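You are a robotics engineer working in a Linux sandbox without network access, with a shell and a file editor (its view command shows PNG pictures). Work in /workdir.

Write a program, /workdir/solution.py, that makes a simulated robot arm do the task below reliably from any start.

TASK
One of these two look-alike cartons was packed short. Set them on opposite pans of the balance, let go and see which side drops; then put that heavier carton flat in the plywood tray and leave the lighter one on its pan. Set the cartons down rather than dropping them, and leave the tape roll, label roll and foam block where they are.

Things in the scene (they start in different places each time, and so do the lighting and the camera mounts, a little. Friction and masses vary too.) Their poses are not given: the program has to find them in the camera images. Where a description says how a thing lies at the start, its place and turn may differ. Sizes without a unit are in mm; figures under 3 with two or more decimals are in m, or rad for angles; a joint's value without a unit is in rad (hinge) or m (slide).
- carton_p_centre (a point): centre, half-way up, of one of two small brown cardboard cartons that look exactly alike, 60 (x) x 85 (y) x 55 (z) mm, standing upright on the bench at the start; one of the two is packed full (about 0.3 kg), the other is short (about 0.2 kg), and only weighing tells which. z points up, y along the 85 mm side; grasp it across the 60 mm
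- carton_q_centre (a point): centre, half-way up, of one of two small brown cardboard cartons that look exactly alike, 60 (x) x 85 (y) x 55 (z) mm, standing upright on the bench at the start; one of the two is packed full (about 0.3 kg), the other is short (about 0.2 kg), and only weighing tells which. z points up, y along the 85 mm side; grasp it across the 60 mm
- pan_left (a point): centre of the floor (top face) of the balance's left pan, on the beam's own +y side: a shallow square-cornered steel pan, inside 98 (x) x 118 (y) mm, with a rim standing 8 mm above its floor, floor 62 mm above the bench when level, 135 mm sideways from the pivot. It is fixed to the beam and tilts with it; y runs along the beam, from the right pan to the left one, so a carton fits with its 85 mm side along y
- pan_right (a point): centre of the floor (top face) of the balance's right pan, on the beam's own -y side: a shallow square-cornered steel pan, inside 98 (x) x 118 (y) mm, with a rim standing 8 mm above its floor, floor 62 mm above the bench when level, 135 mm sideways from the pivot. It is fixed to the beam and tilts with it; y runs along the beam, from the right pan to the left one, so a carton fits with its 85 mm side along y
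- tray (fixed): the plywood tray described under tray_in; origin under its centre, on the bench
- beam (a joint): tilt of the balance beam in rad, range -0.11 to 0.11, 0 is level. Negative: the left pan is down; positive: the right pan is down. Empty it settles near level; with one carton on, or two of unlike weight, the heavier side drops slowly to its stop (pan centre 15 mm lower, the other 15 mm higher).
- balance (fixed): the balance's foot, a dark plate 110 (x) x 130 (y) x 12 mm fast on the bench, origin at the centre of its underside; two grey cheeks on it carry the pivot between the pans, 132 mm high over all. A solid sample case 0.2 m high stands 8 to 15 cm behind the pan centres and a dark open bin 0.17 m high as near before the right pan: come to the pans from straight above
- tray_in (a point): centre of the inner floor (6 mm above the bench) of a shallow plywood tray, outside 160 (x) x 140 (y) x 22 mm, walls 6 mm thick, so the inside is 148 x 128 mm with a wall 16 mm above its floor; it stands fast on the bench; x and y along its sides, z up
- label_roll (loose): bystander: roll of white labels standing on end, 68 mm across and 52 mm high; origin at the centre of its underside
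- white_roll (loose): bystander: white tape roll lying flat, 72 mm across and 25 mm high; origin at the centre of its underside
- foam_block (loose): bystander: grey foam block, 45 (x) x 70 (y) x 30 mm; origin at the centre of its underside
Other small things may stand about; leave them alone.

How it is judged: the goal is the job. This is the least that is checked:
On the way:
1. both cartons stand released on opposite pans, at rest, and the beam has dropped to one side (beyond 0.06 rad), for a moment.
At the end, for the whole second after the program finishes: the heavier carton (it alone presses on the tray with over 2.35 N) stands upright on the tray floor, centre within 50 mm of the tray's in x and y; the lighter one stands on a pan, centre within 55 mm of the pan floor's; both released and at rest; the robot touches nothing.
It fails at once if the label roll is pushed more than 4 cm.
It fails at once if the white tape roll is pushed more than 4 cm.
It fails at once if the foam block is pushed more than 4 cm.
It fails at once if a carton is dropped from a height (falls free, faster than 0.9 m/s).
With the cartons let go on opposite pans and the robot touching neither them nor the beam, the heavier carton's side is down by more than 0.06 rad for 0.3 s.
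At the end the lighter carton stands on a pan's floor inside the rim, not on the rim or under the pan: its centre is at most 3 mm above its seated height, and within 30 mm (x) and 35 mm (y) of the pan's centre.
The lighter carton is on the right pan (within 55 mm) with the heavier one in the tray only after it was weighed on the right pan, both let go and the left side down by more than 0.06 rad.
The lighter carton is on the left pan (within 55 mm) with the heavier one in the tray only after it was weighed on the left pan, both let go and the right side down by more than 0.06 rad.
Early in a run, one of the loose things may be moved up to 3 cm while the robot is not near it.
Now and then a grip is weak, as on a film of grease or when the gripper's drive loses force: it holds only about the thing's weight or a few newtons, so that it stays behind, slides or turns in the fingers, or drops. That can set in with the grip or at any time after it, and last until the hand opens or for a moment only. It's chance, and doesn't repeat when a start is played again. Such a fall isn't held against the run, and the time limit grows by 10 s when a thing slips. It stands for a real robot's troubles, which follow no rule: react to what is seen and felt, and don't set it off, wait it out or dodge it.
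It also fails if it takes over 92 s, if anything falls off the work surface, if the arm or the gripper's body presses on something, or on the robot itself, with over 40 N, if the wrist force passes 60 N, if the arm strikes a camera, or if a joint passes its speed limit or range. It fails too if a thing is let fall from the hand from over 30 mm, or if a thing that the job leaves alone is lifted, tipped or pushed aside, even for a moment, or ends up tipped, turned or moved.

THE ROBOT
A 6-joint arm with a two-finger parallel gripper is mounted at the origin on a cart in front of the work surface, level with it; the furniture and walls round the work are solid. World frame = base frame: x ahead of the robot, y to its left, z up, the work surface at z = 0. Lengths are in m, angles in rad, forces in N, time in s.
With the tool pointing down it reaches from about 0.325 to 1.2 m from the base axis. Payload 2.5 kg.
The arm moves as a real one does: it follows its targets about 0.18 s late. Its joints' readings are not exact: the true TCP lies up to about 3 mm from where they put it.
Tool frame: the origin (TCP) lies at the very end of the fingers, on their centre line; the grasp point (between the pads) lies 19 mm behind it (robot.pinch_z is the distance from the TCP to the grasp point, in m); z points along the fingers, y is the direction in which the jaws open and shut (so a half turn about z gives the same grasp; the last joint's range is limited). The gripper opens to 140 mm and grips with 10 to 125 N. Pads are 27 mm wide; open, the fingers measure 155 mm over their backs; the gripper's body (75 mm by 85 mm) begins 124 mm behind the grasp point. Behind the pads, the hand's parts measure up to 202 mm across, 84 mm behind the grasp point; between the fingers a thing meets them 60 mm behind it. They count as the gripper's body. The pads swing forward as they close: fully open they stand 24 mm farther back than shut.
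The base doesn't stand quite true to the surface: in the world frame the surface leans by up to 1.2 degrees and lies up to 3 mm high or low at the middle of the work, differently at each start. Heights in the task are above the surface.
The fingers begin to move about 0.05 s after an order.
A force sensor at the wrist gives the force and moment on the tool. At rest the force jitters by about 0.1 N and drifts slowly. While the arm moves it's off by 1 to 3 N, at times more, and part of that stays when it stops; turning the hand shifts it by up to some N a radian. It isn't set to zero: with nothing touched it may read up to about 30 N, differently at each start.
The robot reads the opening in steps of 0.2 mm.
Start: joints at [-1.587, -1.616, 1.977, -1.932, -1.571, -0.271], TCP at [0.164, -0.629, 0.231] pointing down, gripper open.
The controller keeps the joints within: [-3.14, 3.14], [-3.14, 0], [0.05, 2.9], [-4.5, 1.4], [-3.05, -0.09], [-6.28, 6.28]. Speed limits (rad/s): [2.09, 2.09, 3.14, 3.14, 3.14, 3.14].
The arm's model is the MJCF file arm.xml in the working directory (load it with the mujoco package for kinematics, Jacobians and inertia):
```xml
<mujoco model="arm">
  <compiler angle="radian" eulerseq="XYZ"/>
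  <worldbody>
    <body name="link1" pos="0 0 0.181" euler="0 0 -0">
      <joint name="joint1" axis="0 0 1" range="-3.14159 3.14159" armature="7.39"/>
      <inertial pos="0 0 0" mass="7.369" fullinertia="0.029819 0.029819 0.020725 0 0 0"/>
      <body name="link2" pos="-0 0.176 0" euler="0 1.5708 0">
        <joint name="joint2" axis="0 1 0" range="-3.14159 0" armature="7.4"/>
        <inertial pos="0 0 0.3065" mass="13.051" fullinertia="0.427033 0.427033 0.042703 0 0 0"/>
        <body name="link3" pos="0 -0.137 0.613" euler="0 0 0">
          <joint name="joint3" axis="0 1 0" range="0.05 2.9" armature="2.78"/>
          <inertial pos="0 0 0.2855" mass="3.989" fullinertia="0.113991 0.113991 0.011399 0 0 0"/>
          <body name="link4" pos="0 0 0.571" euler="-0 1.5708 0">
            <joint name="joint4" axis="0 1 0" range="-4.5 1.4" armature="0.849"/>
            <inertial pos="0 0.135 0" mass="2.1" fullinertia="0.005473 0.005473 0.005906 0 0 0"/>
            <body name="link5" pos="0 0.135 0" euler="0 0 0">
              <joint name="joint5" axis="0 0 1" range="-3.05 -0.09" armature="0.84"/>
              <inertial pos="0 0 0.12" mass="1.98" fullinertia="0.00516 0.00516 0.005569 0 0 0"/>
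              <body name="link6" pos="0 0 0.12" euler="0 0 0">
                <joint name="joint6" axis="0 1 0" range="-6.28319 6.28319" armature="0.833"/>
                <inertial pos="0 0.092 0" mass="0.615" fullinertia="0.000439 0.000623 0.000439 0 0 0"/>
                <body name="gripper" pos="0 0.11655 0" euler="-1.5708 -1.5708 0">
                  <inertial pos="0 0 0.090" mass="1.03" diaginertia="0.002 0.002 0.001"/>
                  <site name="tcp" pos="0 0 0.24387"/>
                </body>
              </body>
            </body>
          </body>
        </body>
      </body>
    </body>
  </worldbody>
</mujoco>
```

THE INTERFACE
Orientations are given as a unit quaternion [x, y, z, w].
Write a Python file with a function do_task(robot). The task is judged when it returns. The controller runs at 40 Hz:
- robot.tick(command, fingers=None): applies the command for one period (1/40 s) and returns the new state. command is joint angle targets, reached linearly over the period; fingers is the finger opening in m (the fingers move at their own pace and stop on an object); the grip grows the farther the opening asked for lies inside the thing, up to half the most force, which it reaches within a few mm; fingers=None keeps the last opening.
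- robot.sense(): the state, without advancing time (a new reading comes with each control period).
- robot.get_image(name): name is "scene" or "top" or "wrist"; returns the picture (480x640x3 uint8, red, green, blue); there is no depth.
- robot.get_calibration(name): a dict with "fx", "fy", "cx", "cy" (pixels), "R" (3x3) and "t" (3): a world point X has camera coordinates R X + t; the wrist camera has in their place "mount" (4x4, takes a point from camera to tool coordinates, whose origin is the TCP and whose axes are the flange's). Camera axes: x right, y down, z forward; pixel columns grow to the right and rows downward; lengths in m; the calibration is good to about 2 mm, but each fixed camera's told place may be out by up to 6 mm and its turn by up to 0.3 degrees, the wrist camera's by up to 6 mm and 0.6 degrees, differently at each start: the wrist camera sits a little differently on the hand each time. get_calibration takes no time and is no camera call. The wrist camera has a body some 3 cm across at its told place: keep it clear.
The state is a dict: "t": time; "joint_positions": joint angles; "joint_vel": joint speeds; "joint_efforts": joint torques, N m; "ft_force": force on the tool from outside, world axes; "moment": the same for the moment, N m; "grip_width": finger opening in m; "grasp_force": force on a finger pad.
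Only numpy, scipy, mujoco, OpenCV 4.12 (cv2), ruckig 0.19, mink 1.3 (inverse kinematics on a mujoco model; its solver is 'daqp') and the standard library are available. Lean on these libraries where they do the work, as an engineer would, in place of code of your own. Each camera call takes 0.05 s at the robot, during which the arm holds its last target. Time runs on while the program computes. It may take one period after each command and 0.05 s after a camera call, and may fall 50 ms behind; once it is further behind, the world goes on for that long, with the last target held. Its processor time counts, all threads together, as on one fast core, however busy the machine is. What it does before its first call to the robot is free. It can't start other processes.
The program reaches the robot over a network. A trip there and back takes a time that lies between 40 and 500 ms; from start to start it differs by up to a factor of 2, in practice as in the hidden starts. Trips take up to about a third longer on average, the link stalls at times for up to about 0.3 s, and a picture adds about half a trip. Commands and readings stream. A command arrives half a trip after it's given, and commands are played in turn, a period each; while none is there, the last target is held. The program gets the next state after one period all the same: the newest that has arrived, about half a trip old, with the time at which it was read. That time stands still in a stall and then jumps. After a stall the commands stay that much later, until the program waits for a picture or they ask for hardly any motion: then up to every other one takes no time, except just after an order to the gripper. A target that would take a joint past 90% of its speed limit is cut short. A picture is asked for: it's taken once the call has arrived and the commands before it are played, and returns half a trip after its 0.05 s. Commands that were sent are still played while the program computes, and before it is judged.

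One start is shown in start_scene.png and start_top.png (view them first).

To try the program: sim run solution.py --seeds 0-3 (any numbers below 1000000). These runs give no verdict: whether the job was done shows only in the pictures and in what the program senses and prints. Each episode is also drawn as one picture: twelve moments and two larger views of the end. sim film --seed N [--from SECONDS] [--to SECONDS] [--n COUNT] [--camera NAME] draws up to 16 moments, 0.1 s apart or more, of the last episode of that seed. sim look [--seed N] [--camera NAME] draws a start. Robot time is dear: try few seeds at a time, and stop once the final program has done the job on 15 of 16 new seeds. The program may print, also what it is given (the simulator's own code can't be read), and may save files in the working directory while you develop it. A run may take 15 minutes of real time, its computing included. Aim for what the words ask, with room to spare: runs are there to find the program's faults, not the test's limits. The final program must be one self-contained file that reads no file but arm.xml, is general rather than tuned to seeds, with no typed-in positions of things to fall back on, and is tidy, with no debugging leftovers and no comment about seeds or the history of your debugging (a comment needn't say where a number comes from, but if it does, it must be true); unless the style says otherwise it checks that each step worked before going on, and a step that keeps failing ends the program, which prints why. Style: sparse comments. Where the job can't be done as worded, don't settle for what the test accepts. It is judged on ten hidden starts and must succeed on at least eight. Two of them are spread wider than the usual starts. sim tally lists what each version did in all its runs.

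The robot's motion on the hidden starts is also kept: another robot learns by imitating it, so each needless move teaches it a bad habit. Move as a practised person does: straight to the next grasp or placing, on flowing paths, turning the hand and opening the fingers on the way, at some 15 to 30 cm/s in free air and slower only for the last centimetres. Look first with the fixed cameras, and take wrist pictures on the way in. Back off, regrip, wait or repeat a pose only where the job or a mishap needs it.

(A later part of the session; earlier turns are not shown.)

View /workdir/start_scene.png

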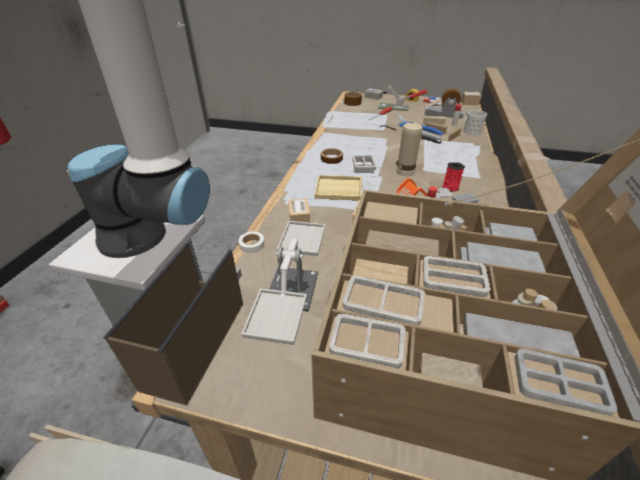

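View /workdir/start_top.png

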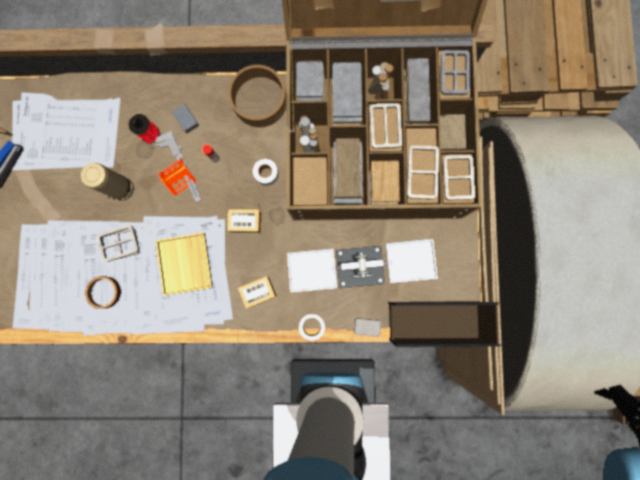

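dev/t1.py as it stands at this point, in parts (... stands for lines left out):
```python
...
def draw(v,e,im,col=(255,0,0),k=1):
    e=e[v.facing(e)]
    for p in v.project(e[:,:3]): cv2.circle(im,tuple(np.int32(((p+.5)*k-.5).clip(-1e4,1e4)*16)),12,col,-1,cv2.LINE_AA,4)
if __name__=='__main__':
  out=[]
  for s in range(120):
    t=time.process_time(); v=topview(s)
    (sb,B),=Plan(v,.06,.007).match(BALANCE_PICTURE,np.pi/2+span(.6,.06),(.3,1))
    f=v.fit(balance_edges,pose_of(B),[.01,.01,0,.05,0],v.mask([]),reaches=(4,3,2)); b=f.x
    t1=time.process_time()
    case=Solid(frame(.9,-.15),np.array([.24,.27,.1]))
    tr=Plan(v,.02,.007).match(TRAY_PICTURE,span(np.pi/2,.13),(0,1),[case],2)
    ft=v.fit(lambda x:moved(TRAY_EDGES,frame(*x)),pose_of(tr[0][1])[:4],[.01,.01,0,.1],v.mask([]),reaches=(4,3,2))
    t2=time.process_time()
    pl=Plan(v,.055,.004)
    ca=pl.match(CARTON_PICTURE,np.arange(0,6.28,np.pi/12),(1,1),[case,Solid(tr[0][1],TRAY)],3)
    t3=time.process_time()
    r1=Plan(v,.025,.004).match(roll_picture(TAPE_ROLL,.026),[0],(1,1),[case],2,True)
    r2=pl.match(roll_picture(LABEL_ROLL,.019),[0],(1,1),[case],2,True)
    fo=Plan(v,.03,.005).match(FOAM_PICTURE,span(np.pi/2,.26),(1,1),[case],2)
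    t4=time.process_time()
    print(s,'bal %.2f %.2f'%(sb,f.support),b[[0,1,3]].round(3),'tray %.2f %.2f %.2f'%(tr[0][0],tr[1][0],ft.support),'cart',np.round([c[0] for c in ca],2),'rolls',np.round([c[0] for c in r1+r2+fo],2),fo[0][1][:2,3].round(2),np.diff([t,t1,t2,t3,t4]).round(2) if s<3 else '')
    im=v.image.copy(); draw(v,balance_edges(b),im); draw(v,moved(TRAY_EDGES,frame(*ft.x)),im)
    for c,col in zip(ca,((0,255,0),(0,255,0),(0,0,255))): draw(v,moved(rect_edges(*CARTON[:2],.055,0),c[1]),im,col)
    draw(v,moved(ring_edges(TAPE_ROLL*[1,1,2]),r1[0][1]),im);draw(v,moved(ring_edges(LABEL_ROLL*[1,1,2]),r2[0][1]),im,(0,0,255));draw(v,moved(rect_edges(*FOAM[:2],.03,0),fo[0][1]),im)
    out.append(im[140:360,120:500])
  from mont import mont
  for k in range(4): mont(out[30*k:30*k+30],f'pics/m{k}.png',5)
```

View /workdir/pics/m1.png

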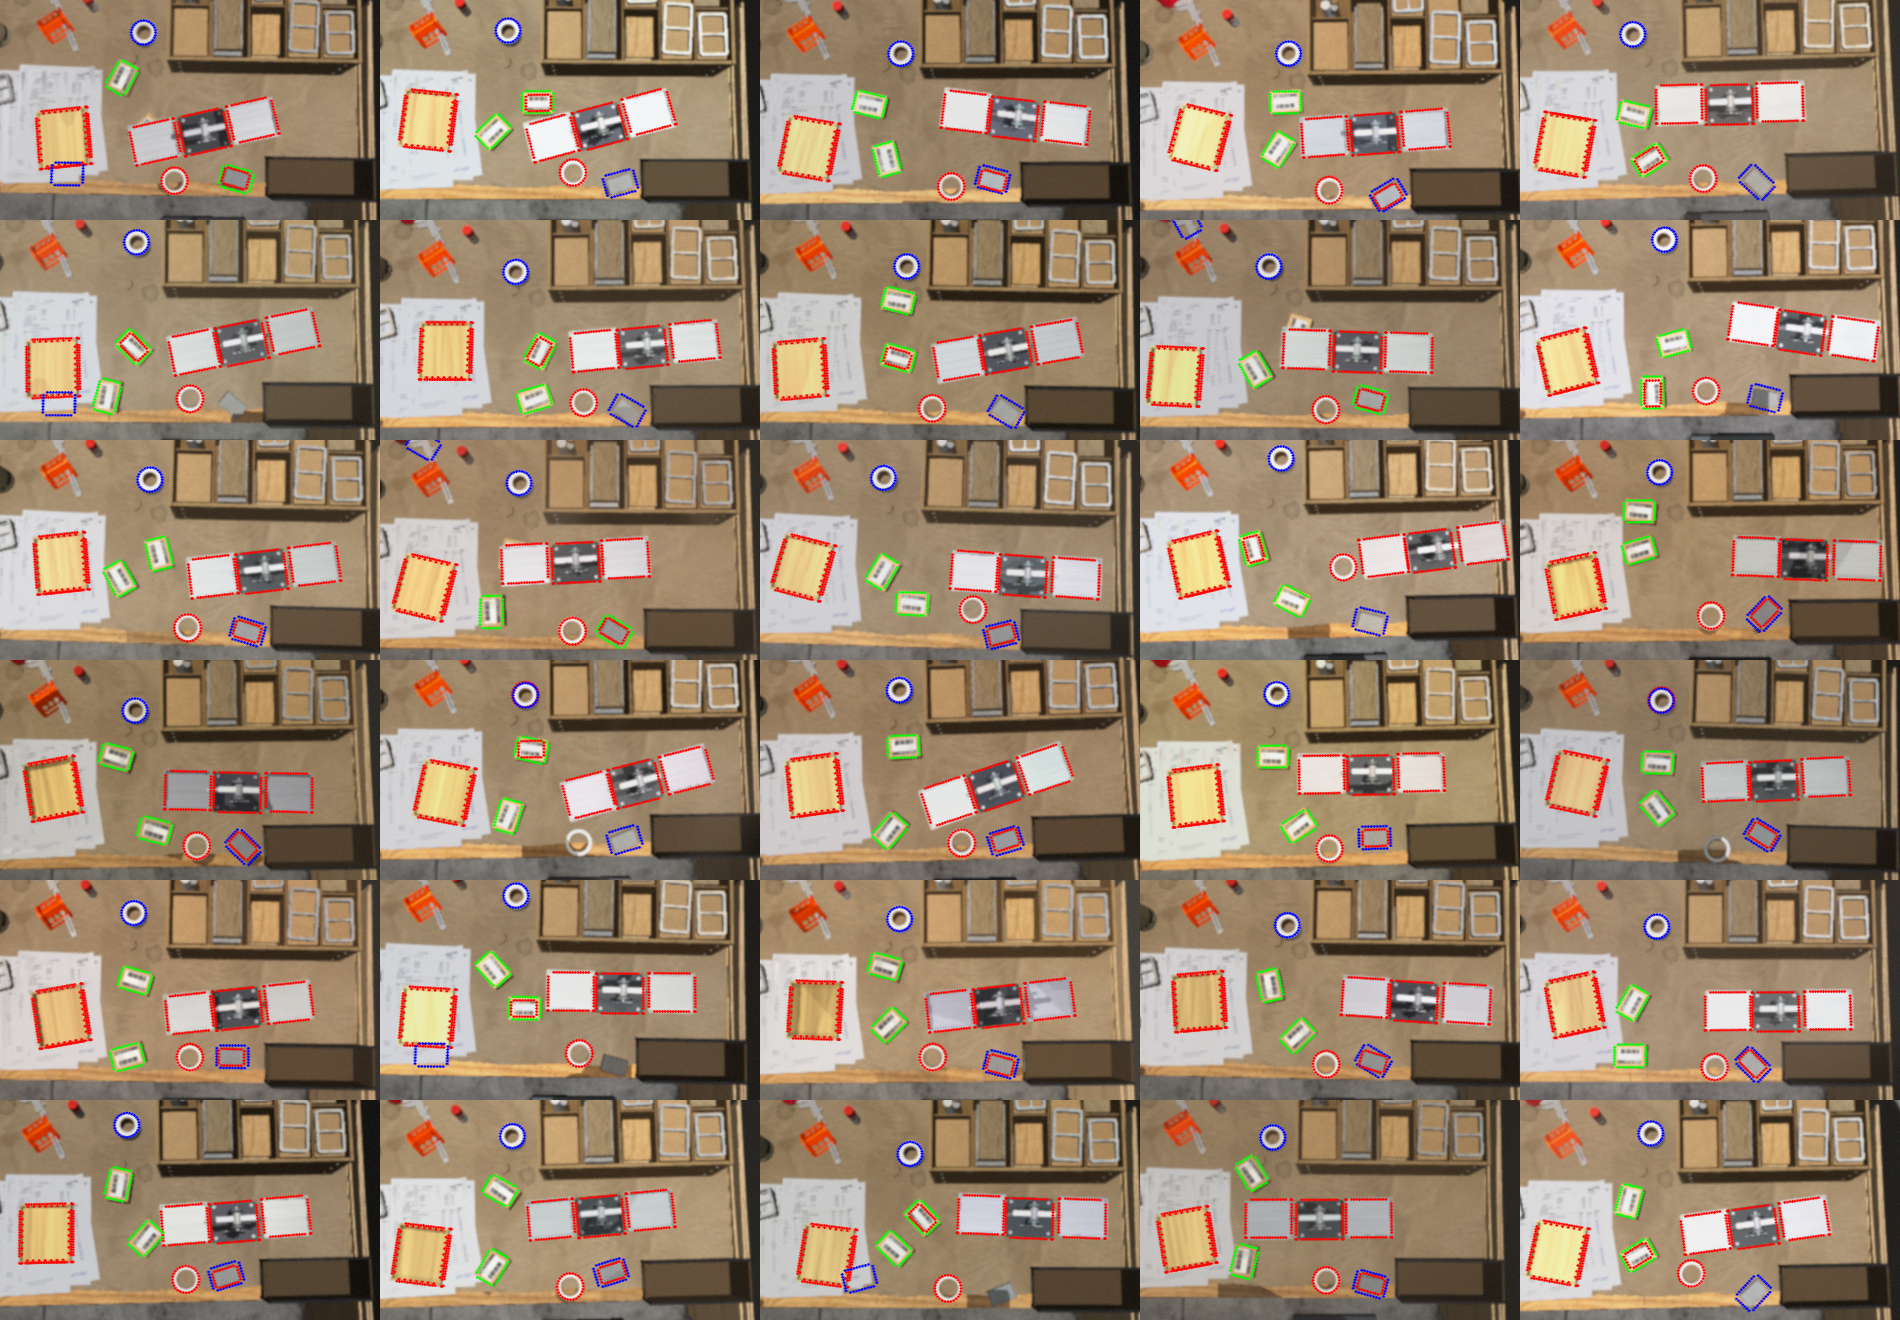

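```bash
cd /workdir; python - <<'E'
s=open('dev/p1.py').read()
i=s.index('class Plan:')
s=s[:i]+'''class Plan:
    """The top picture redrawn as a map of the work area at one height."""

    def __init__(self, view, z, step, area=WORK_AREA):
        self.step = step
        self.xy = np.stack(np.meshgrid(np.arange(*area[:2], step), np.arange(*area[2:], step)), -1)
        points = np.c_[self.xy.reshape(-1, 2), np.full(self.xy.size // 2, z)]
        pixels = np.float32(view.project(points)).reshape(self.xy.shape)
        self.feat = cv2.remap(cv2.GaussianBlur(view.feat, (0, 0), step / 0.008), pixels, None, cv2.INTER_LINEAR,
                              borderMode=cv2.BORDER_REPLICATE)

    def match(self, picture, avoid=(), count=1):
        """The best places of a picture, as (correlation, frame), outside the solids to avoid."""
        layers = cv2.split(self.feat - np.float32(self.feat.mean((0, 1))))
        scores = []
        for window, wanted in picture.kernels:
            score = 0
            for share, layer, kernel in zip(picture.shares, layers, wanted):
                if share:
                    spread = cv2.filter2D(layer ** 2, -1, window) - cv2.filter2D(layer, -1, window) ** 2
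                    score = score + share * cv2.filter2D(layer, -1, kernel) / np.sqrt(spread + 0.002)
            scores.append(score)
        best, turn, found = np.max(scores, 0), np.argmax(scores, 0), []
        for _ in range(count):
            for solid in avoid:
                best[(np.abs((self.xy - solid.T[:2, 3]) @ solid.T[:2, :2]) < solid.half[:2]).all(-1)] = -1
            k = np.unravel_index(best.argmax(), best.shape)
            found.append((float(best[k]), frame(*self.xy[k], 0, picture.yaws[turn[k]])))
            avoid = [Solid(found[-1][1], np.array(picture.half) + 0.02)]
        return found


class Picture:
    """A thing seen from above, painted from (x, y, half x, half y, colour) patches, at several turns."""

    def __init__(self, patches, z, step, yaws, shares, round=False):
        self.z, self.step, self.yaws, self.shares, self.half = z, step, yaws, shares, patches[0][2:4]
        self.kernels = []
        for c, s in zip(np.cos(yaws), np.sin(yaws)):
            gx, gy = np.meshgrid(span(np.abs([c, s]) @ self.half, step), span(np.abs([s, c]) @ self.half, step))
            u, v = c * gx + s * gy, c * gy - s * gx
            depths = [hx - np.hypot(u, v) if round else np.minimum(hx - abs(u - x), hy - abs(v - y))
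                      for x, y, hx, hy, _ in patches]
            paint = np.zeros(u.shape + (3,)) + patches[0][4]
            for depth, patch in zip(depths[1:], patches[1:]):
                paint += np.clip(0.5 + depth / (step + 0.004), 0, 1)[..., None] * (patch[4] - paint)
            window = np.float32((depths[0] > 0) / (depths[0] > 0).sum())
            wanted = [f - (f * window).sum() for f in cv2.split(features(paint))]
            self.kernels.append((window, [f * window / np.sqrt((f ** 2 * window).sum()) for f in wanted]))

    def find(self, view, avoid=(), count=1, area=WORK_AREA):
        return Plan(view, self.z, self.step, area).match(self, avoid, count)


BENCH, CARD, WHITE = (150, 125, 95), (230, 190, 130), (240, 240, 235)
STEEL, SLATE, INK = (185, 185, 188), (70, 72, 78), (125, 125, 120)
HALF_TURN = np.arange(12) * np.pi / 12
CARTON_PATCH = Picture([(0, 0, *CARTON[:2], CARD), (0, 0, *LABEL, WHITE)], 0.055, 0.007, HALF_TURN[::2], (0, 1))
CARTON_PICTURE = Picture([(0, 0, 0.040, 0.028, CARD), (0, 0, *LABEL, WHITE), (0, 0.0164, LABEL[0], 0.0046, INK),
                          (0, -0.0112, 0.027, 0.0068, INK)], 0.055, 0.003, np.r_[HALF_TURN, HALF_TURN + np.pi], (0.5, 0.5))
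BALANCE_PICTURE = Picture([(0, 0, 0.215, 0.072, BENCH), (0, 0, 0.062, 0.053, SLATE), (0, 0, 0.055, 0.008, STEEL),
                           (PAN_ARM, 0, *PAN[:2], STEEL), (-PAN_ARM, 0, *PAN[:2], STEEL)],
                          0.06, 0.01, np.pi / 2 + span(0.8, 0.08), (0.3, 0.7))
TRAY_PICTURE = Picture([(0, 0, 0.098, 0.088, STEEL), (0, 0, *TRAY[:2], CARD)], 0.02, 0.009, HALF_TURN, (0, 1))
FOAM_PICTURE = Picture([(0, 0, 0.047, 0.034, BENCH), (0, 0, *FOAM[:2], INK)], 0.03, 0.007, HALF_TURN[::2], (0, 1))
LABEL_ROLL_PICTURE, TAPE_ROLL_PICTURE = (
    Picture([(0, 0, 0.045, 0.045, BENCH), (0, 0, *half[:2], WHITE), (0, 0, bore, bore, BENCH)],
            2 * half[2], 0.004, [0], (0.3, 0.7), round=True) for half, bore in ((LABEL_ROLL, 0.019), (TAPE_ROLL, 0.026)))


def find_walls(top, balance):
    """The sample case behind the balance and the bin before it, from their long dark sides."""
    walls = []
    for side, height, z, depth in ((1, CASE_TOP, 0, 0.4), (-1, BIN_TOP, BIN_TOP, 0.12)):
        plan = Plan(top, z, 0.004)
        light = plan.feat[..., 0]
        dark = np.uint8(light < np.median(light) - 0.42)
        ahead = side * (plan.xy[..., 0] - balance[0])
        dark[(ahead < 0.03) | (ahead > 0.26)] = 0
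        dark = cv2.morphologyEx(dark, cv2.MORPH_OPEN, np.ones((41, 3), np.uint8))
        if not dark.any():
            raise Failure("the sample case or the bin is not in the top picture")
        gap = ahead[dark > 0].min() - 0.004
        y = plan.xy[..., 1][(dark > 0) & (ahead < gap + 0.025)]
        low, high = WORK_AREA[2], y.max() + 0.004
        walls.append(Solid(frame(balance[0] + side * (gap + depth / 2), (low + high) / 2, height / 2),
                           np.array([depth, high - low, height]) / 2))
    return walls


def find_cartons(top, avoid):
    """Carton candidates in the top picture, as (correlation, frame), best first."""
    found = []
    for _, T in CARTON_PATCH.find(top, avoid, 5):
        x, y = T[:2, 3]
        (score, T), = CARTON_PICTURE.find(top, count=1, area=(x - 0.06, x + 0.06, y - 0.06, y + 0.06))
        found.append((score, T @ frame(z=CARTON[2])))
    found.sort(key=lambda c: -c[0])
    return [c for i, c in enumerate(found) if all(np.linalg.norm((c[1] - d[1])[:3, 3]) > 0.05 for d in found[:i])]
'''
open('dev/p1.py','w').write(s)
s=open('dev/t1.py').read()
i=s.index("if __name__")
s=s[:i]+'''if __name__=='__main__':
  out=[]
  for s in range(120):
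    t=time.process_time(); v=topview(s)
    (sb,B),=BALANCE_PICTURE.find(v)
    f=v.fit(balance_edges,pose_of(B),[.01,.01,0,.05,0],v.mask([]),reaches=(5,3,2)); b=f.x
    W=find_walls(v,b)
    t1=time.process_time()
    tr=TRAY_PICTURE.find(v,W,2)
    ft=v.fit(lambda x:moved(TRAY_EDGES,frame(*x)),pose_of(tr[0][1])[:4],[.01,.01,0,.1],v.mask([]),reaches=(4,3,2))
    t2=time.process_time()
    av=W+[Solid(tr[0][1],TRAY),Solid(frame(*b[:4]),FOOT)]
    ca=find_cartons(v,av)
    t3=time.process_time()
    av+=[Solid(c[1],CARTON) for c in ca[:2] if c[0]>.6]
    r2=LABEL_ROLL_PICTURE.find(v,av); av.append(Solid(r2[0][1],LABEL_ROLL))
    r1=TAPE_ROLL_PICTURE.find(v,av); av.append(Solid(r1[0][1],TAPE_ROLL))
    fo=FOAM_PICTURE.find(v,av)
    t4=time.process_time()
    print(s,'bal %.2f'%(sb),'tray %.2f %.2f'%(tr[0][0],tr[1][0]),'cart',np.round([c[0] for c in ca[:3]],2),'rolls',np.round([c[0] for c in r1+r2+fo],2),fo[0][1][:2,3].round(2),np.round([W[0].T[0,3]-.2,W[0].T[1,3]+W[0].half[1],W[1].T[0,3]+.06,W[1].T[1,3]+W[1].half[1]],3),np.diff([t,t1,t2,t3,t4]).round(2) if s<3 else '')
    im=v.image.copy(); draw(v,balance_edges(b),im); draw(v,moved(TRAY_EDGES,frame(*ft.x)),im)
    for c in ca[:2]: draw(v,moved(rect_edges(*CARTON[:2],.0275,0),c[1]),im,(0,255,0) if c[0]>.6 else (0,0,255))
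    for w in W: draw(v,moved(box_edges(w.half,0),w.T),im,(255,255,0))
    draw(v,moved(ring_edges(TAPE_ROLL*[1,1,2]),r1[0][1]),im);draw(v,moved(ring_edges(LABEL_ROLL*[1,1,2]),r2[0][1]),im,(0,0,255));draw(v,moved(rect_edges(*FOAM[:2],.03,0),fo[0][1]),im)
    out.append(im[140:360,120:500])
  from mont import mont
  for k in range(4): mont(out[30*k:30*k+30],f'pics/m{k}.png',5)
'''
open('dev/t1.py','w').write(s)
E
OMP_NUM_THREADS=1 python dev/t1.py
```

View /workdir/pics/m2.png

View /workdir/pics/m3.png

```text
0 bal 0.89 tray 0.93 0.51 cart [0.86 0.84 0.5 ] rolls [0.88 0.85 0.92] [ 0.41 -0.04] [ 0.67   0.112  0.438 -0.144] [0.29 0.07 0.56 0.15]
1 bal 0.90 tray 0.94 0.64 cart [0.87 0.85 0.53] rolls [0.85 0.84 0.92] [ 0.4  -0.09] [ 0.666  0.112  0.438 -0.144] [0.23 0.05 0.46 0.15]
2 bal 0.88 tray 0.86 0.62 cart [0.82 0.48 0.47] rolls [0.9  0.88 0.83] [ 0.39 -0.09] [ 0.666  0.112  0.438 -0.144] [0.24 0.07 0.4  0.09]
3 bal 0.90 tray 0.91 0.52 cart [0.87 0.79 0.54] rolls [0.89 0.86 0.87] [ 0.37 -0.09] [ 0.67   0.112  0.438 -0.144] 
4 bal 0.92 tray 0.88 0.65 cart [0.77 0.73 0.48] rolls [0.84 0.86 0.88] [ 0.37 -0.08] [ 0.666  0.116  0.442 -0.144] 
5 bal 0.88 tray 0.92 0.56 cart [0.79 0.77 0.4 ] rolls [0.86 0.88 0.73] [ 0.37 -0.08] [ 0.666  0.112  0.438 -0.144] 
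6 bal 0.91 tray 0.92 0.59 cart [0.85 0.8  0.48] rolls [0.85 0.88 0.87] [ 0.36 -0.08] [ 0.67   0.112  0.438 -0.148] 
7 bal 0.92 tray 0.89 0.58 cart [0.89 0.82 0.53] rolls [0.84 0.88 0.9 ] [ 0.38 -0.06] [ 0.666  0.112  0.442 -0.14 ] 
8 bal 0.84 tray 0.93 0.52 cart [0.78 0.73 0.47] rolls [0.82 0.83 0.74] [ 0.37 -0.1 ] [ 0.666  0.112  0.438 -0.144] 
9 bal 0.86 tray 0.87 0.51 cart [0.86 0.81 0.47] rolls [0.86 0.86 0.85] [ 0.37 -0.09] [ 0.666  0.112  0.438 -0.144] 
10 bal 0.89 tray 0.87 0.58 cart [0.81 0.81 0.51] rolls [0.87 0.85 0.81] [ 0.37 -0.09] [ 0.67   0.108  0.438 -0.144] 
11 bal 0.88 tray 0.94 0.60 cart [0.88 0.85 0.49] rolls [0.83 0.82 0.86] [ 0.4  -0.05] [ 0.666  0.112  0.438 -0.144] 
12 bal 0.87 tray 0.95 0.61 cart [0.84 0.83 0.47] rolls [0.89 0.87 0.86] [ 0.4  -0.06] [ 0.666  0.116  0.438 -0.144] 
13 bal 0.90 tray 0.95 0.61 cart [0.86 0.82 0.47] rolls [0.9  0.86 0.8 ] [ 0.36 -0.09] [ 0.67   0.116  0.438 -0.148] 
14 bal 0.90 tray 0.95 0.53 cart [0.86 0.68 0.46] rolls [0.71 0.84 0.75] [ 0.36 -0.09] [ 0.67   0.116  0.434 -0.144] 
15 bal 0.89 tray 0.86 0.50 cart [0.82 0.78 0.47] rolls [0.86 0.87 0.86] [ 0.39 -0.09] [ 0.666  0.112  0.438 -0.144] 
16 bal 0.87 tray 0.91 0.63 cart [0.85 0.82 0.46] rolls [0.89 0.85 0.82] [ 0.38 -0.09] [ 0.666  0.112  0.438 -0.144] 
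17 bal 0.85 tray 0.96 0.58 cart [0.85 0.82 0.5 ] rolls [0.85 0.88 0.77] [ 0.37 -0.1 ] [ 0.67   0.112  0.438 -0.144] 
18 bal 0.88 tray 0.95 0.55 cart [0.86 0.85 0.49] rolls [0.73 0.86 0.85] [ 0.37 -0.09] [ 0.666  0.104  0.434 -0.144] 
19 bal 0.89 tray 0.93 0.54 cart [0.81 0.81 0.52] rolls [0.87 0.84 0.86] [ 0.37 -0.06] [ 0.666  0.112  0.438 -0.144] 
20 bal 0.84 tray 0.96 0.56 cart [0.85 0.82 0.46] rolls [0.63 0.8  0.7 ] [ 0.38 -0.1 ] [0.67  0.08  0.374 0.664] 
21 bal 0.92 tray 0.88 0.54 cart [0.83 0.82 0.44] rolls [0.86 0.87 0.84] [ 0.4  -0.09] [ 0.67   0.112  0.442 -0.148] 
22 bal 0.89 tray 0.84 0.55 cart [0.79 0.77 0.51] rolls [0.81 0.87 0.81] [ 0.37 -0.06] [ 0.666  0.112  0.442 -0.144] 
23 bal 0.87 tray 0.93 0.53 cart [0.86 0.81 0.49] rolls [0.92 0.83 0.88] [ 0.38 -0.1 ] [ 0.67   0.112  0.438 -0.144] 
24 bal 0.87 tray 0.84 0.48 cart [0.81 0.77 0.46] rolls [0.86 0.84 0.88] [ 0.37 -0.11] [ 0.666  0.116  0.438 -0.144] 
25 bal 0.84 tray 0.90 0.53 cart [0.81 0.8  0.44] rolls [0.87 0.85 0.9 ] [ 0.36 -0.09] [ 0.67   0.112  0.438 -0.144] 
26 bal 0.91 tray 0.92 0.61 cart [0.87 0.85 0.48] rolls [0.89 0.87 0.85] [ 0.37 -0.1 ] [ 0.67   0.112  0.438 -0.148] 
27 bal 0.88 tray 0.90 0.53 cart [0.82 0.44 0.44] rolls [0.82 0.86 0.72] [ 0.37 -0.08] [ 0.666  0.112  0.438 -0.144] 
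28 bal 0.91 tray 0.92 0.58 cart [0.86 0.83 0.5 ] rolls [0.86 0.83 0.86] [ 0.37 -0.1 ] [ 0.666  0.112  0.438 -0.144] 
29 bal 0.91 tray 0.90 0.64 cart [0.87 0.82 0.47] rolls [0.92 0.85 0.84] [ 0.38 -0.06] [ 0.666  0.112  0.438 -0.144] 
30 bal 0.91 tray 0.88 0.55 cart [0.81 0.47 0.41] rolls [0.86 0.84 0.84] [ 0.38 -0.08] [ 0.666  0.112  0.438 -0.144] 
31 bal 0.88 tray 0.87 0.54 cart [0.85 0.84 0.47] rolls [0.87 0.83 0.79] [ 0.37 -0.11] [ 0.666  0.112  0.438 -0.144] 
32 bal 0.85 tray 0.93 0.53 cart [0.85 0.83 0.45] rolls [0.87 0.89 0.87] [ 0.39 -0.09] [ 0.67   0.112  0.438 -0.144] 
33 bal 0.90 tray 0.88 0.59 cart [0.84 0.78 0.49] rolls [0.88 0.87 0.9 ] [ 0.36 -0.1 ] [ 0.666  0.116  0.438 -0.148] 
34 bal 0.87 tray 0.91 0.56 cart [0.85 0.83 0.4 ] rolls [0.85 0.89 0.68] [0.89 0.44] [ 0.67   0.112  0.438 -0.144] 
35 bal 0.86 tray 0.94 0.57 cart [0.82 0.8  0.43] rolls [0.82 0.86 0.84] [ 0.38 -0.08] [ 0.67   0.112  0.438 -0.144] 
36 bal 0.90 tray 0.96 0.55 cart [0.8  0.79 0.4 ] rolls [0.85 0.89 0.78] [ 0.37 -0.09] [ 0.67   0.112  0.434 -0.144] 
37 bal 0.90 tray 0.87 0.63 cart [0.88 0.81 0.48] rolls [0.88 0.89 0.87] [ 0.37 -0.11] [ 0.666  0.112  0.442 -0.144] 
38 bal 0.89 tray 0.89 0.52 cart [0.87 0.47 0.45] rolls [0.86 0.86 0.85] [ 0.4  -0.06] [ 0.666  0.116  0.438 -0.148] 
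39 bal 0.90 tray 0.93 0.52 cart [0.84 0.83 0.55] rolls [0.89 0.83 0.8 ] [ 0.38 -0.09] [ 0.666  0.116  0.438 -0.148] 
40 bal 0.90 tray 0.88 0.54 cart [0.87 0.85 0.48] rolls [0.85 0.87 0.87] [ 0.37 -0.1 ] [ 0.666  0.116  0.434 -0.148] 
41 bal 0.90 tray 0.95 0.51 cart [0.82 0.47 0.46] rolls [0.85 0.86 0.89] [ 0.38 -0.08] [ 0.67   0.08   0.438 -0.144] 
42 bal 0.87 tray 0.93 0.53 cart [0.86 0.82 0.46] rolls [0.9  0.84 0.84] [ 0.37 -0.11] [ 0.67   0.116  0.434 -0.148] 
43 bal 0.85 tray 0.94 0.55 cart [0.83 0.76 0.48] rolls [0.93 0.85 0.7 ] [ 0.37 -0.06] [ 0.666  0.112  0.442 -0.144] 
44 bal 0.85 tray 0.90 0.52 cart [0.87 0.79 0.49] rolls [0.87 0.85 0.9 ] [ 0.4  -0.09] [ 0.666  0.112  0.438 -0.144] 
45 bal 0.87 tray 0.92 0.62 cart [0.86 0.86 0.48] rolls [0.86 0.82 0.84] [ 0.38 -0.11] [ 0.666  0.112  0.438 -0.144] 
46 bal 0.90 tray 0.93 0.56 cart [0.8  0.79 0.49] rolls [0.69 0.89 0.84] [ 0.37 -0.09] [ 0.666  0.112  0.434 -0.324] 
47 bal 0.94 tray 0.91 0.57 cart [0.86 0.83 0.53] rolls [0.86 0.84 0.88] [ 0.38 -0.09] [ 0.67   0.116  0.438 -0.148] 
48 bal 0.87 tray 0.88 0.56 cart [0.81 0.8  0.48] rolls [0.86 0.85 0.89] [ 0.4  -0.07] [ 0.666  0.112  0.438 -0.144] 
49 bal 0.88 tray 0.92 0.61 cart [0.84 0.82 0.47] rolls [0.69 0.86 0.94] [ 0.4  -0.09] [ 0.67   0.112  0.438 -0.144] 
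50 bal 0.89 tray 0.95 0.62 cart [0.87 0.87 0.49] rolls [0.87 0.86 0.95] [ 0.4  -0.07] [ 0.666  0.112  0.438 -0.144] 
51 bal 0.90 tray 0.88 0.61 cart [0.83 0.8  0.48] rolls [0.82 0.85 0.76] [ 0.36 -0.1 ] [ 0.666  0.112  0.438 -0.144] 
52 bal 0.89 tray 0.94 0.56 cart [0.88 0.86 0.49] rolls [0.86 0.83 0.86] [ 0.38 -0.1 ] [ 0.67   0.112  0.438 -0.144] 
53 bal 0.91 tray 0.91 0.53 cart [0.87 0.84 0.47] rolls [0.82 0.83 0.85] [ 0.38 -0.06] [ 0.67   0.116  0.438 -0.148] 
54 bal 0.91 tray 0.94 0.53 cart [0.85 0.84 0.48] rolls [0.83 0.87 0.86] [ 0.38 -0.08] [ 0.67   0.112  0.438 -0.144] 
55 bal 0.87 tray 0.95 0.61 cart [0.82 0.82 0.47] rolls [0.88 0.85 0.82] [ 0.39 -0.07] [ 0.666  0.112  0.438 -0.144] 
56 bal 0.90 tray 0.92 0.60 cart [0.82 0.79 0.55] rolls [0.87 0.83 0.91] [ 0.4  -0.08] [ 0.67   0.112  0.438 -0.144] 
57 bal 0.88 tray 0.89 0.52 cart [0.85 0.84 0.46] rolls [0.87 0.85 0.83] [ 0.37 -0.09] [ 0.666  0.112  0.438 -0.144] 
58 bal 0.90 tray 0.96 0.57 cart [0.83 0.81 0.49] rolls [0.86 0.87 0.86] [ 0.36 -0.09] [ 0.67   0.108  0.438 -0.144] 
59 bal 0.85 tray 0.89 0.57 cart [0.86 0.84 0.5 ] rolls [0.9  0.88 0.75] [ 0.36 -0.09] [ 0.666  0.112  0.438 -0.144] 
60 bal 0.91 tray 0.92 0.54 cart [0.87 0.83 0.46] rolls [0.8  0.86 0.83] [ 0.38 -0.05] [ 0.666  0.108  0.438 -0.148] 
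61 bal 0.87 tray 0.87 0.53 cart [0.86 0.83 0.47] rolls [0.89 0.86 0.91] [ 0.4  -0.06] [ 0.666  0.112  0.438 -0.144] 
62 bal 0.92 tray 0.88 0.59 cart [0.83 0.82 0.5 ] rolls [0.84 0.87 0.81] [ 0.37 -0.09] [ 0.666  0.116  0.438 -0.148] 
63 bal 0.86 tray 0.95 0.54 cart [0.86 0.85 0.51] rolls [0.83 0.82 0.87] [ 0.38 -0.09] [ 0.67   0.112  0.438 -0.144] 
64 bal 0.86 tray 0.78 0.60 cart [0.8  0.5  0.47] rolls [0.85 0.84 0.91] [ 0.37 -0.11] [ 0.67   0.116  0.442 -0.144] 
65 bal 0.92 tray 0.95 0.54 cart [0.83 0.52 0.47] rolls [0.84 0.83 0.89] [ 0.38 -0.11] [ 0.67   0.112  0.438 -0.144] 
66 bal 0.91 tray 0.87 0.55 cart [0.82 0.8  0.51] rolls [0.83 0.86 0.85] [ 0.37 -0.09] [ 0.67   0.116  0.438 -0.144] 
67 bal 0.89 tray 0.93 0.58 cart [0.85 0.81 0.49] rolls [0.83 0.88 0.8 ] [ 0.39 -0.1 ] [ 0.666  0.116  0.442 -0.148] 
68 bal 0.87 tray 0.95 0.55 cart [0.87 0.84 0.45] rolls [0.86 0.82 0.9 ] [ 0.4 -0.1] [ 0.67   0.108  0.438 -0.148] 
69 bal 0.89 tray 0.93 0.58 cart [0.87 0.83 0.56] rolls [0.68 0.87 0.89] [ 0.37 -0.1 ] [ 0.666  0.108  0.442 -0.148] 
70 bal 0.88 tray 0.93 0.59 cart [0.85 0.82 0.5 ] rolls [0.89 0.86 0.85] [ 0.37 -0.08] [ 0.67   0.08   0.438 -0.144] 
71 bal 0.91 tray 0.94 0.51 cart [0.82 0.8  0.47] rolls [0.85 0.87 0.86] [ 0.37 -0.09] [ 0.67   0.116  0.398 -0.24 ] 
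72 bal 0.92 tray 0.95 0.54 cart [0.86 0.67 0.47] rolls [0.84 0.87 0.9 ] [ 0.37 -0.08] [ 0.67   0.08   0.438 -0.144] 
73 bal 0.90 tray 0.91 0.64 cart [0.84 0.79 0.41] rolls [0.9  0.84 0.78] [ 0.36 -0.1 ] [ 0.666  0.112  0.434 -0.144] 
74 bal 0.87 tray 0.94 0.58 cart [0.86 0.84 0.47] rolls [0.87 0.82 0.8 ] [ 0.37 -0.09] [ 0.67   0.112  0.438 -0.144] 
75 bal 0.91 tray 0.89 0.54 cart [0.85 0.79 0.48] rolls [0.83 0.85 0.87] [ 0.39 -0.06] [ 0.666  0.112  0.438 -0.144] 
76 bal 0.90 tray 0.91 0.63 cart [0.87 0.81 0.53] rolls [0.86 0.83 0.9 ] [ 0.4  -0.06] [ 0.67   0.112  0.438 -0.144] 
77 bal 0.90 tray 0.92 0.55 cart [0.86 0.8  0.47] rolls [0.86 0.82 0.88] [ 0.36 -0.1 ] [ 0.67   0.112  0.438 -0.144] 
78 bal 0.89 tray 0.86 0.62 cart [0.83 0.82 0.54] rolls [0.9  0.79 0.93] [ 0.38 -0.1 ] [ 0.666  0.116  0.442 -0.144] 
79 bal 0.88 tray 0.94 0.53 cart [0.86 0.84 0.5 ] rolls [0.73 0.82 0.93] [ 0.41 -0.06] [ 0.67   0.08   0.438 -0.148] 
80 bal 0.87 tray 0.93 0.49 cart [0.82 0.8  0.47] rolls [0.83 0.81 0.88] [ 0.37 -0.09] [ 0.666  0.112  0.438 -0.144] 
81 bal 0.89 tray 0.91 0.50 cart [0.87 0.85 0.48] rolls [0.95 0.86 0.9 ] [ 0.38 -0.11] [ 0.67   0.116  0.434 -0.148] 
82 bal 0.88 tray 0.81 0.63 cart [0.82 0.78 0.49] rolls [0.89 0.84 0.82] [ 0.37 -0.09] [ 0.666  0.112  0.438 -0.144] 
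83 bal 0.90 tray 0.90 0.54 cart [0.83 0.81 0.44] rolls [0.85 0.87 0.86] [ 0.37 -0.09] [ 0.67   0.112  0.438 -0.144] 
84 bal 0.90 tray 0.95 0.54 cart [0.87 0.84 0.47] rolls [0.86 0.86 0.81] [ 0.37 -0.09] [ 0.666  0.112  0.438 -0.144] 
85 bal 0.89 tray 0.96 0.54 cart [0.86 0.79 0.51] rolls [0.88 0.88 0.89] [ 0.39 -0.09] [ 0.67   0.112  0.438 -0.144] 
86 bal 0.88 tray 0.89 0.51 cart [0.86 0.79 0.52] rolls [0.94 0.84 0.87] [ 0.39 -0.06] [ 0.67   0.112  0.438 -0.144] 
87 bal 0.91 tray 0.88 0.69 cart [0.86 0.85 0.54] rolls [0.85 0.83 0.96] [ 0.41 -0.09] [ 0.67   0.116  0.438 -0.144] 
88 bal 0.90 tray 0.95 0.54 cart [0.86 0.82 0.45] rolls [0.81 0.83 0.87] [ 0.38 -0.1 ] [ 0.666  0.112  0.438 -0.144] 
89 bal 0.91 tray 0.92 0.56 cart [0.71 0.52 0.47] rolls [0.84 0.87 0.87] [ 0.36 -0.08] [ 0.666  0.112  0.438 -0.144] 
90 bal 0.84 tray 0.96 0.57 cart [0.85 0.52 0.47] rolls [0.88 0.86 0.87] [ 0.38 -0.09] [ 0.67   0.08   0.438 -0.148] 
91 bal 0.86 tray 0.92 0.54 cart [0.83 0.56 0.47] rolls [0.86 0.85 0.84] [ 0.38 -0.09] [ 0.666  0.112  0.438 -0.144] 
92 bal 0.88 tray 0.95 0.54 cart [0.85 0.79 0.49] rolls [0.87 0.86 0.85] [ 0.41 -0.09] [ 0.666  0.112  0.438 -0.144] 
93 bal 0.91 tray 0.90 0.65 cart [0.81 0.77 0.47] rolls [0.84 0.88 0.85] [ 0.38 -0.09] [ 0.67   0.112  0.438 -0.148] 
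94 bal 0.83 tray 0.94 0.57 cart [0.82 0.8  0.48] rolls [0.78 0.83 0.87] [ 0.38 -0.09] [ 0.67   0.108  0.438 -0.144] 
95 bal 0.90 tray 0.86 0.53 cart [0.85 0.83 0.47] rolls [0.93 0.85 0.92] [ 0.4  -0.09] [ 0.67   0.112  0.438 -0.144] 
96 bal 0.84 tray 0.93 0.54 cart [0.87 0.84 0.47] rolls [0.88 0.86 0.83] [ 0.38 -0.11] [ 0.666  0.116  0.434 -0.148] 
97 bal 0.89 tray 0.91 0.58 cart [0.85 0.82 0.45] rolls [0.83 0.81 0.88] [ 0.38 -0.09] [ 0.67   0.088  0.438 -0.148] 
98 bal 0.89 tray 0.92 0.54 cart [0.85 0.81 0.47] rolls [0.89 0.87 0.85] [ 0.4  -0.06] [ 0.67   0.112  0.438 -0.144] 
99 bal 0.90 tray 0.91 0.56 cart [0.82 0.77 0.49] rolls [0.77 0.85 0.75] [ 0.37 -0.09] [ 0.666  0.112  0.438 -0.144] 
100 bal 0.86 tray 0.95 0.53 cart [0.81 0.81 0.46] rolls [0.83 0.87 0.81] [ 0.38 -0.09] [ 0.67   0.112  0.434 -0.144] 
101 bal 0.90 tray 0.91 0.59 cart [0.84 0.78 0.5 ] rolls [0.84 0.86 0.87] [ 0.37 -0.09] [ 0.666  0.112  0.438 -0.144] 
102 bal 0.89 tray 0.92 0.54 cart [0.86 0.8  0.48] rolls [0.87 0.88 0.91] [ 0.36 -0.11] [ 0.67   0.112  0.438 -0.144] 
103 bal 0.92 tray 0.93 0.55 cart [0.8  0.78 0.48] rolls [0.92 0.86 0.77] [ 0.37 -0.11] [ 0.666  0.116  0.438 -0.148] 
104 bal 0.88 tray 0.88 0.50 cart [0.85 0.79 0.5 ] rolls [0.88 0.81 0.84] [ 0.36 -0.09] [ 0.67   0.116  0.438 -0.148] 
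105 bal 0.89 tray 0.88 0.60 cart [0.83 0.82 0.51] rolls [0.94 0.86 0.8 ] [ 0.38 -0.1 ] [ 0.666  0.112  0.438 -0.144] 
106 bal 0.88 tray 0.94 0.64 cart [0.86 0.86 0.51] rolls [0.91 0.81 0.84] [ 0.37 -0.09] [ 0.67   0.084  0.434 -0.148] 
107 bal 0.89 tray 0.90 0.54 cart [0.84 0.8  0.44] rolls [0.81 0.87 0.84] [ 0.4  -0.09] [ 0.666  0.116  0.438 -0.148] 
108 bal 0.87 tray 0.91 0.50 cart [0.83 0.82 0.47] rolls [0.85 0.81 0.89] [0.46 0.02] [ 0.666  0.112  0.438 -0.144] 
109 bal 0.90 tray 0.92 0.52 cart [0.87 0.83 0.55] rolls [0.71 0.84 0.86] [ 0.37 -0.09] [ 0.67   0.112  0.438 -0.144] 
110 bal 0.87 tray 0.91 0.56 cart [0.83 0.83 0.48] rolls [0.86 0.81 0.92] [ 0.4  -0.06] [ 0.666  0.112  0.438 -0.144] 
<string>:348: RuntimeWarning: invalid value encountered in divide
Traceback (most recent call last):
  File "/workdir/dev/t1.py", line 15, in <module>
    W=find_walls(v,b)
  File "<string>", line 381, in find_walls
Failure: the sample case or the bin is not in the top picture
```

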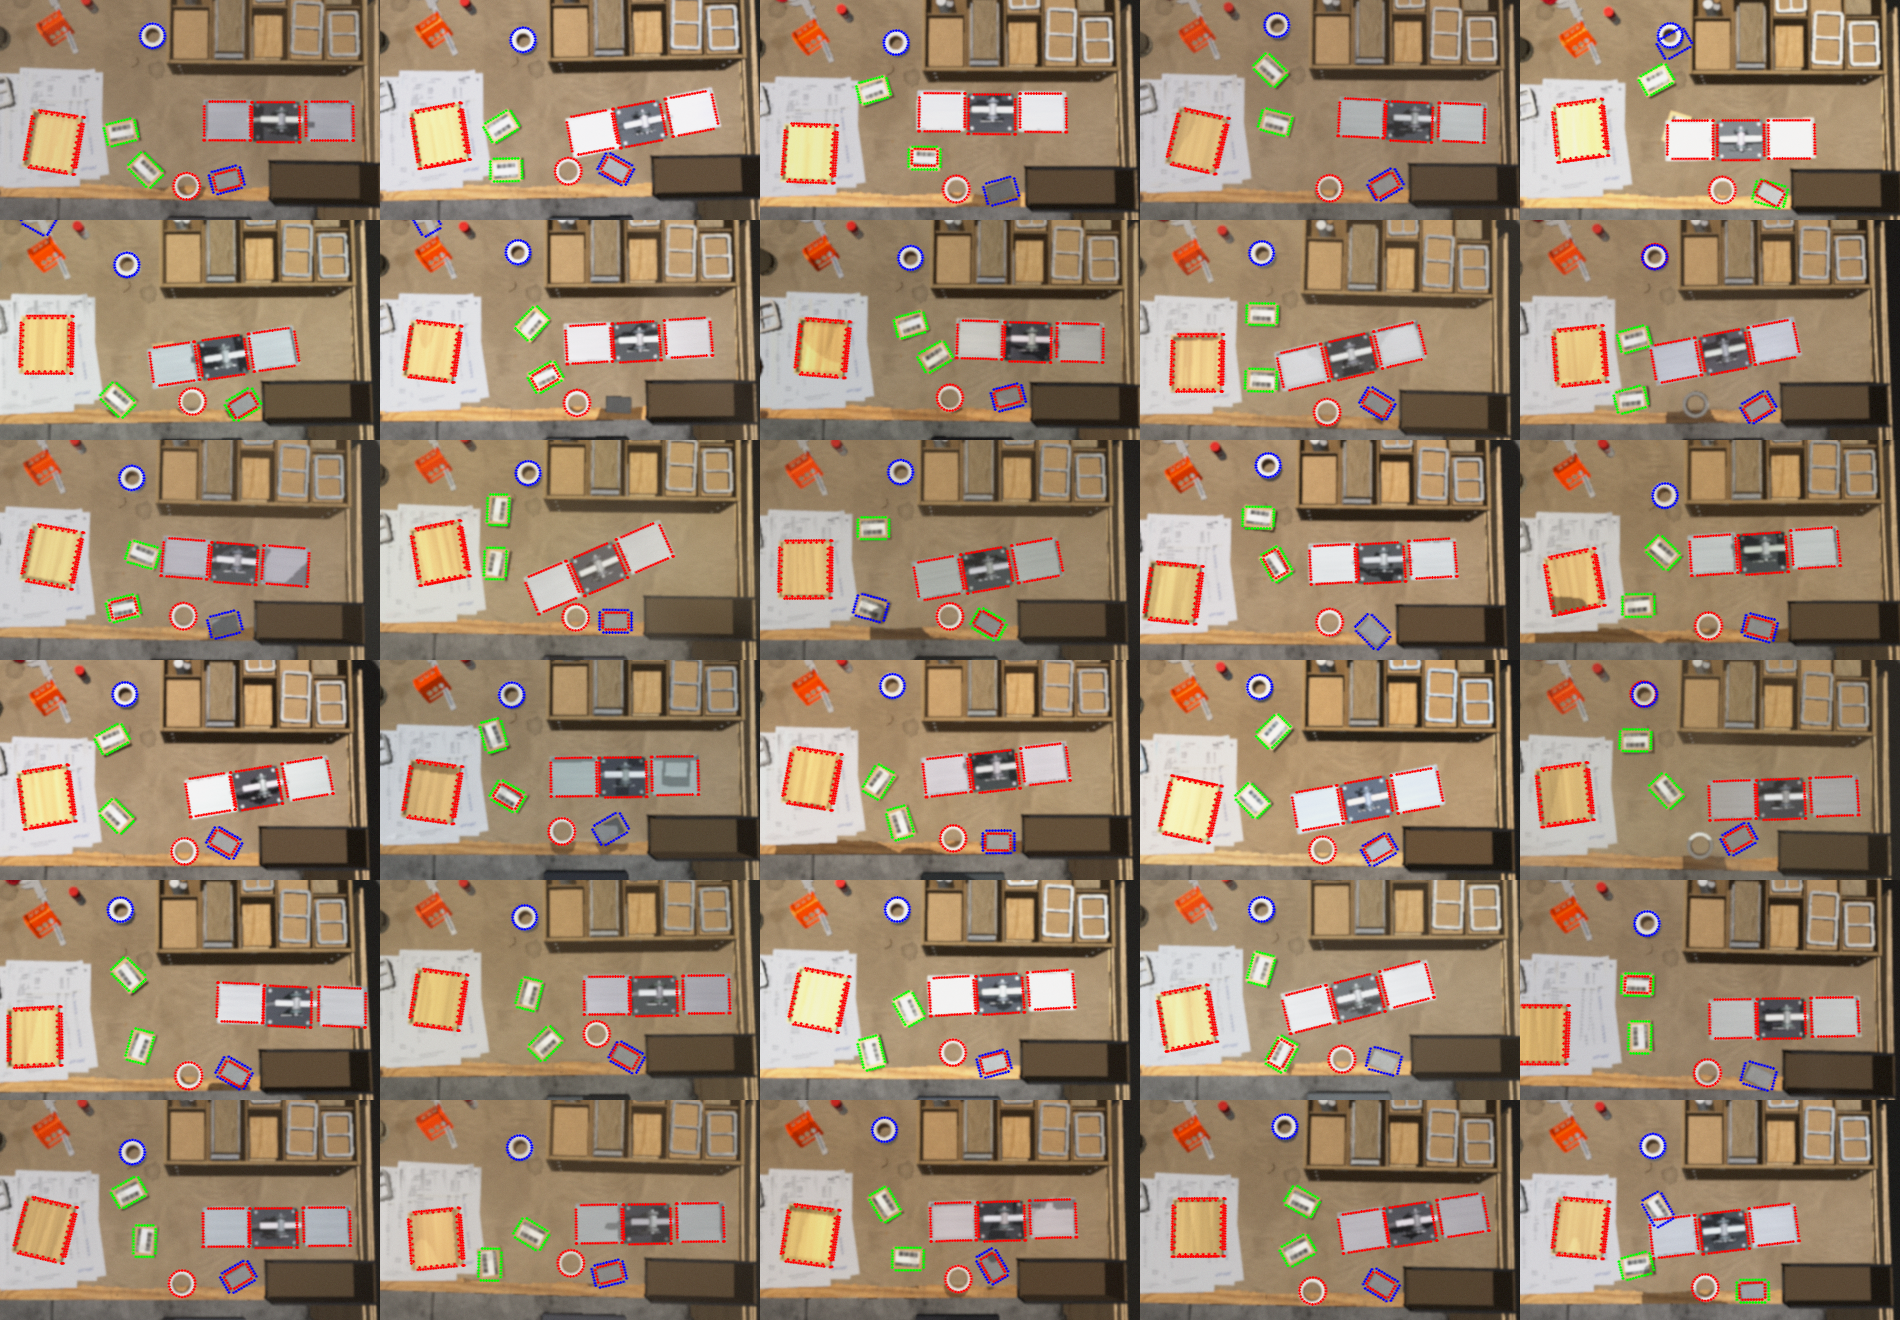

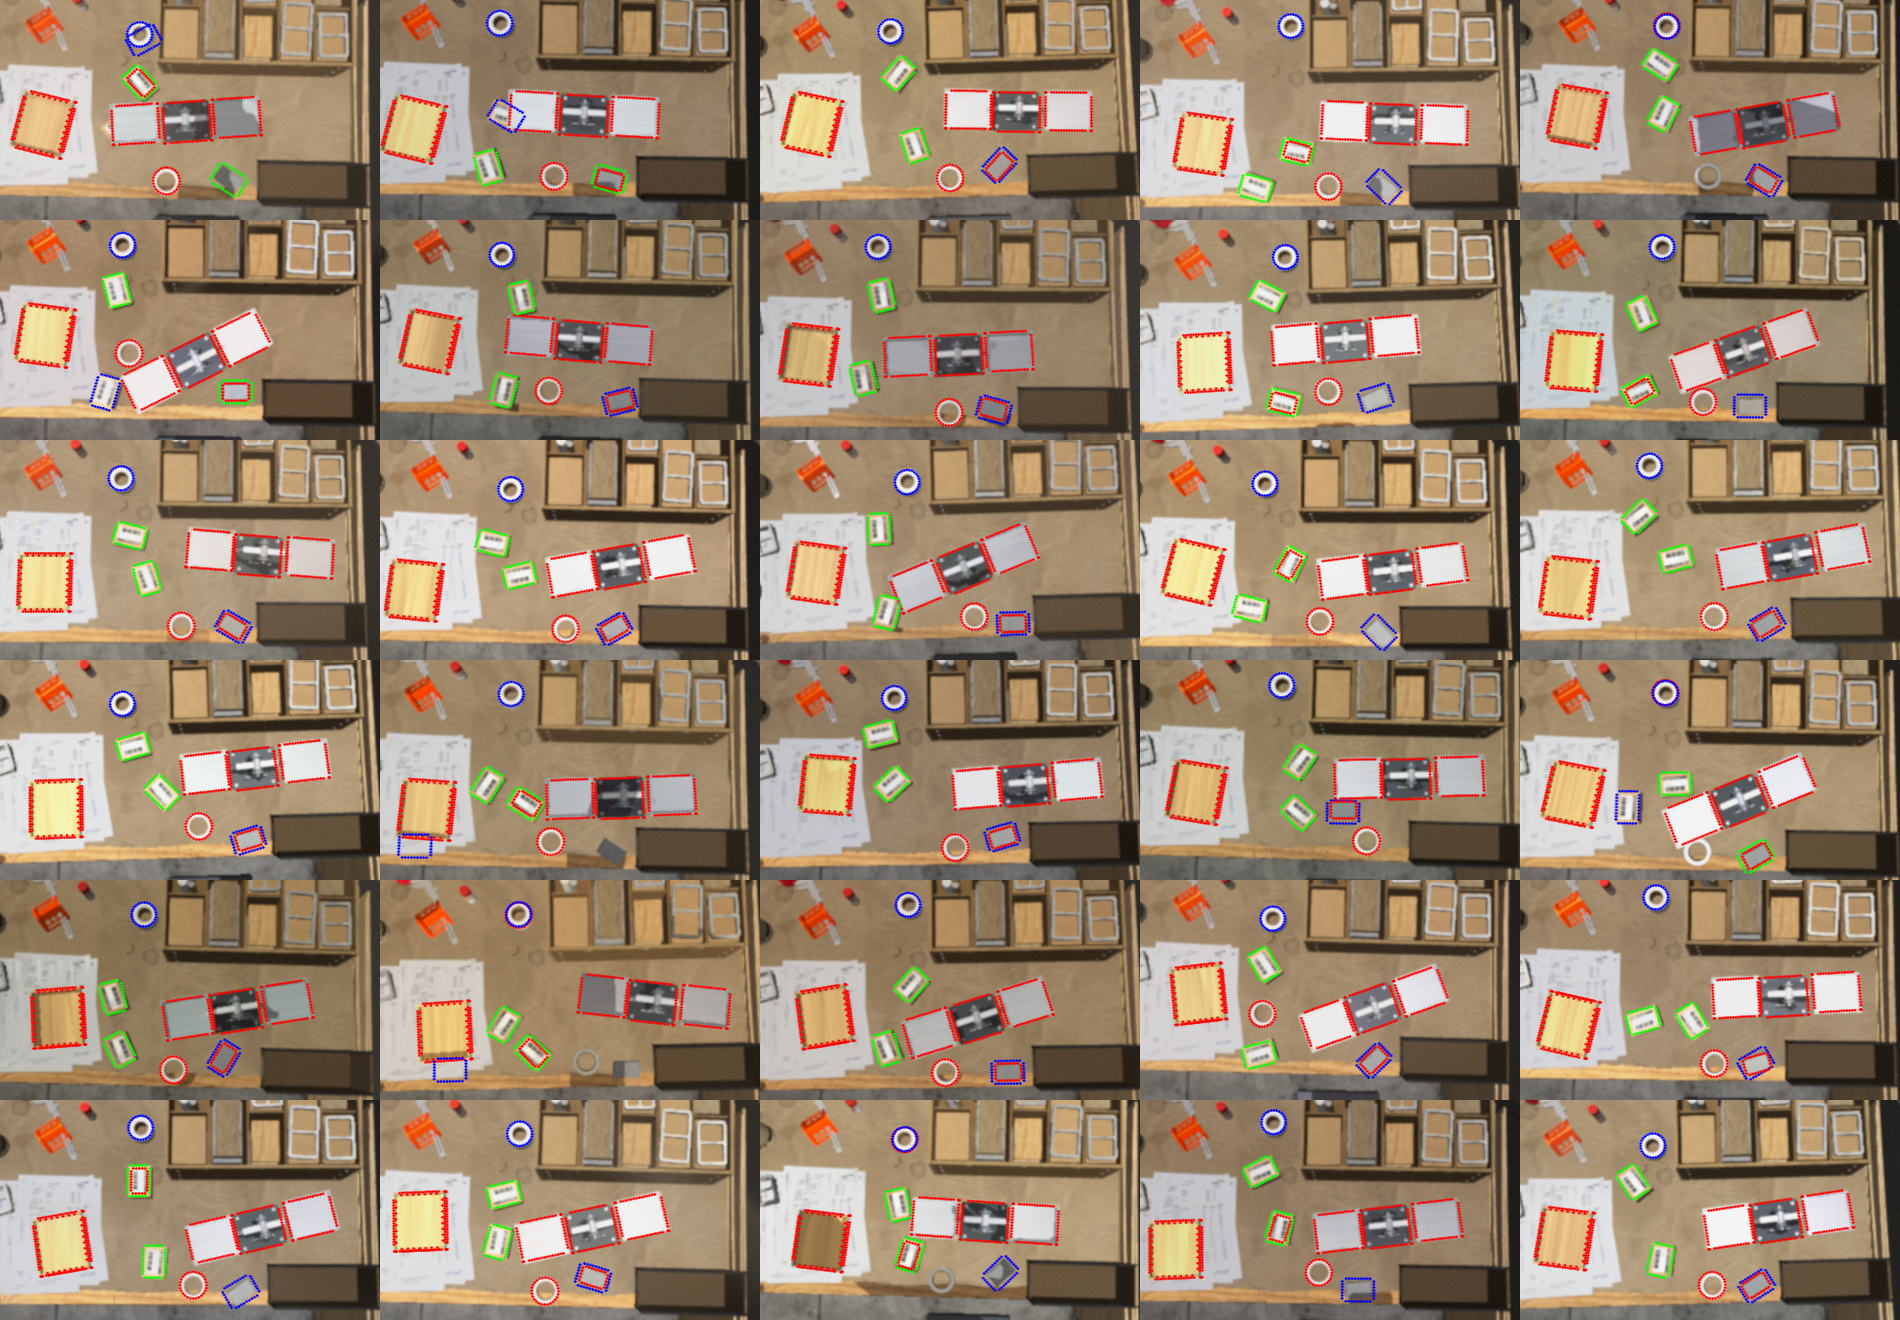

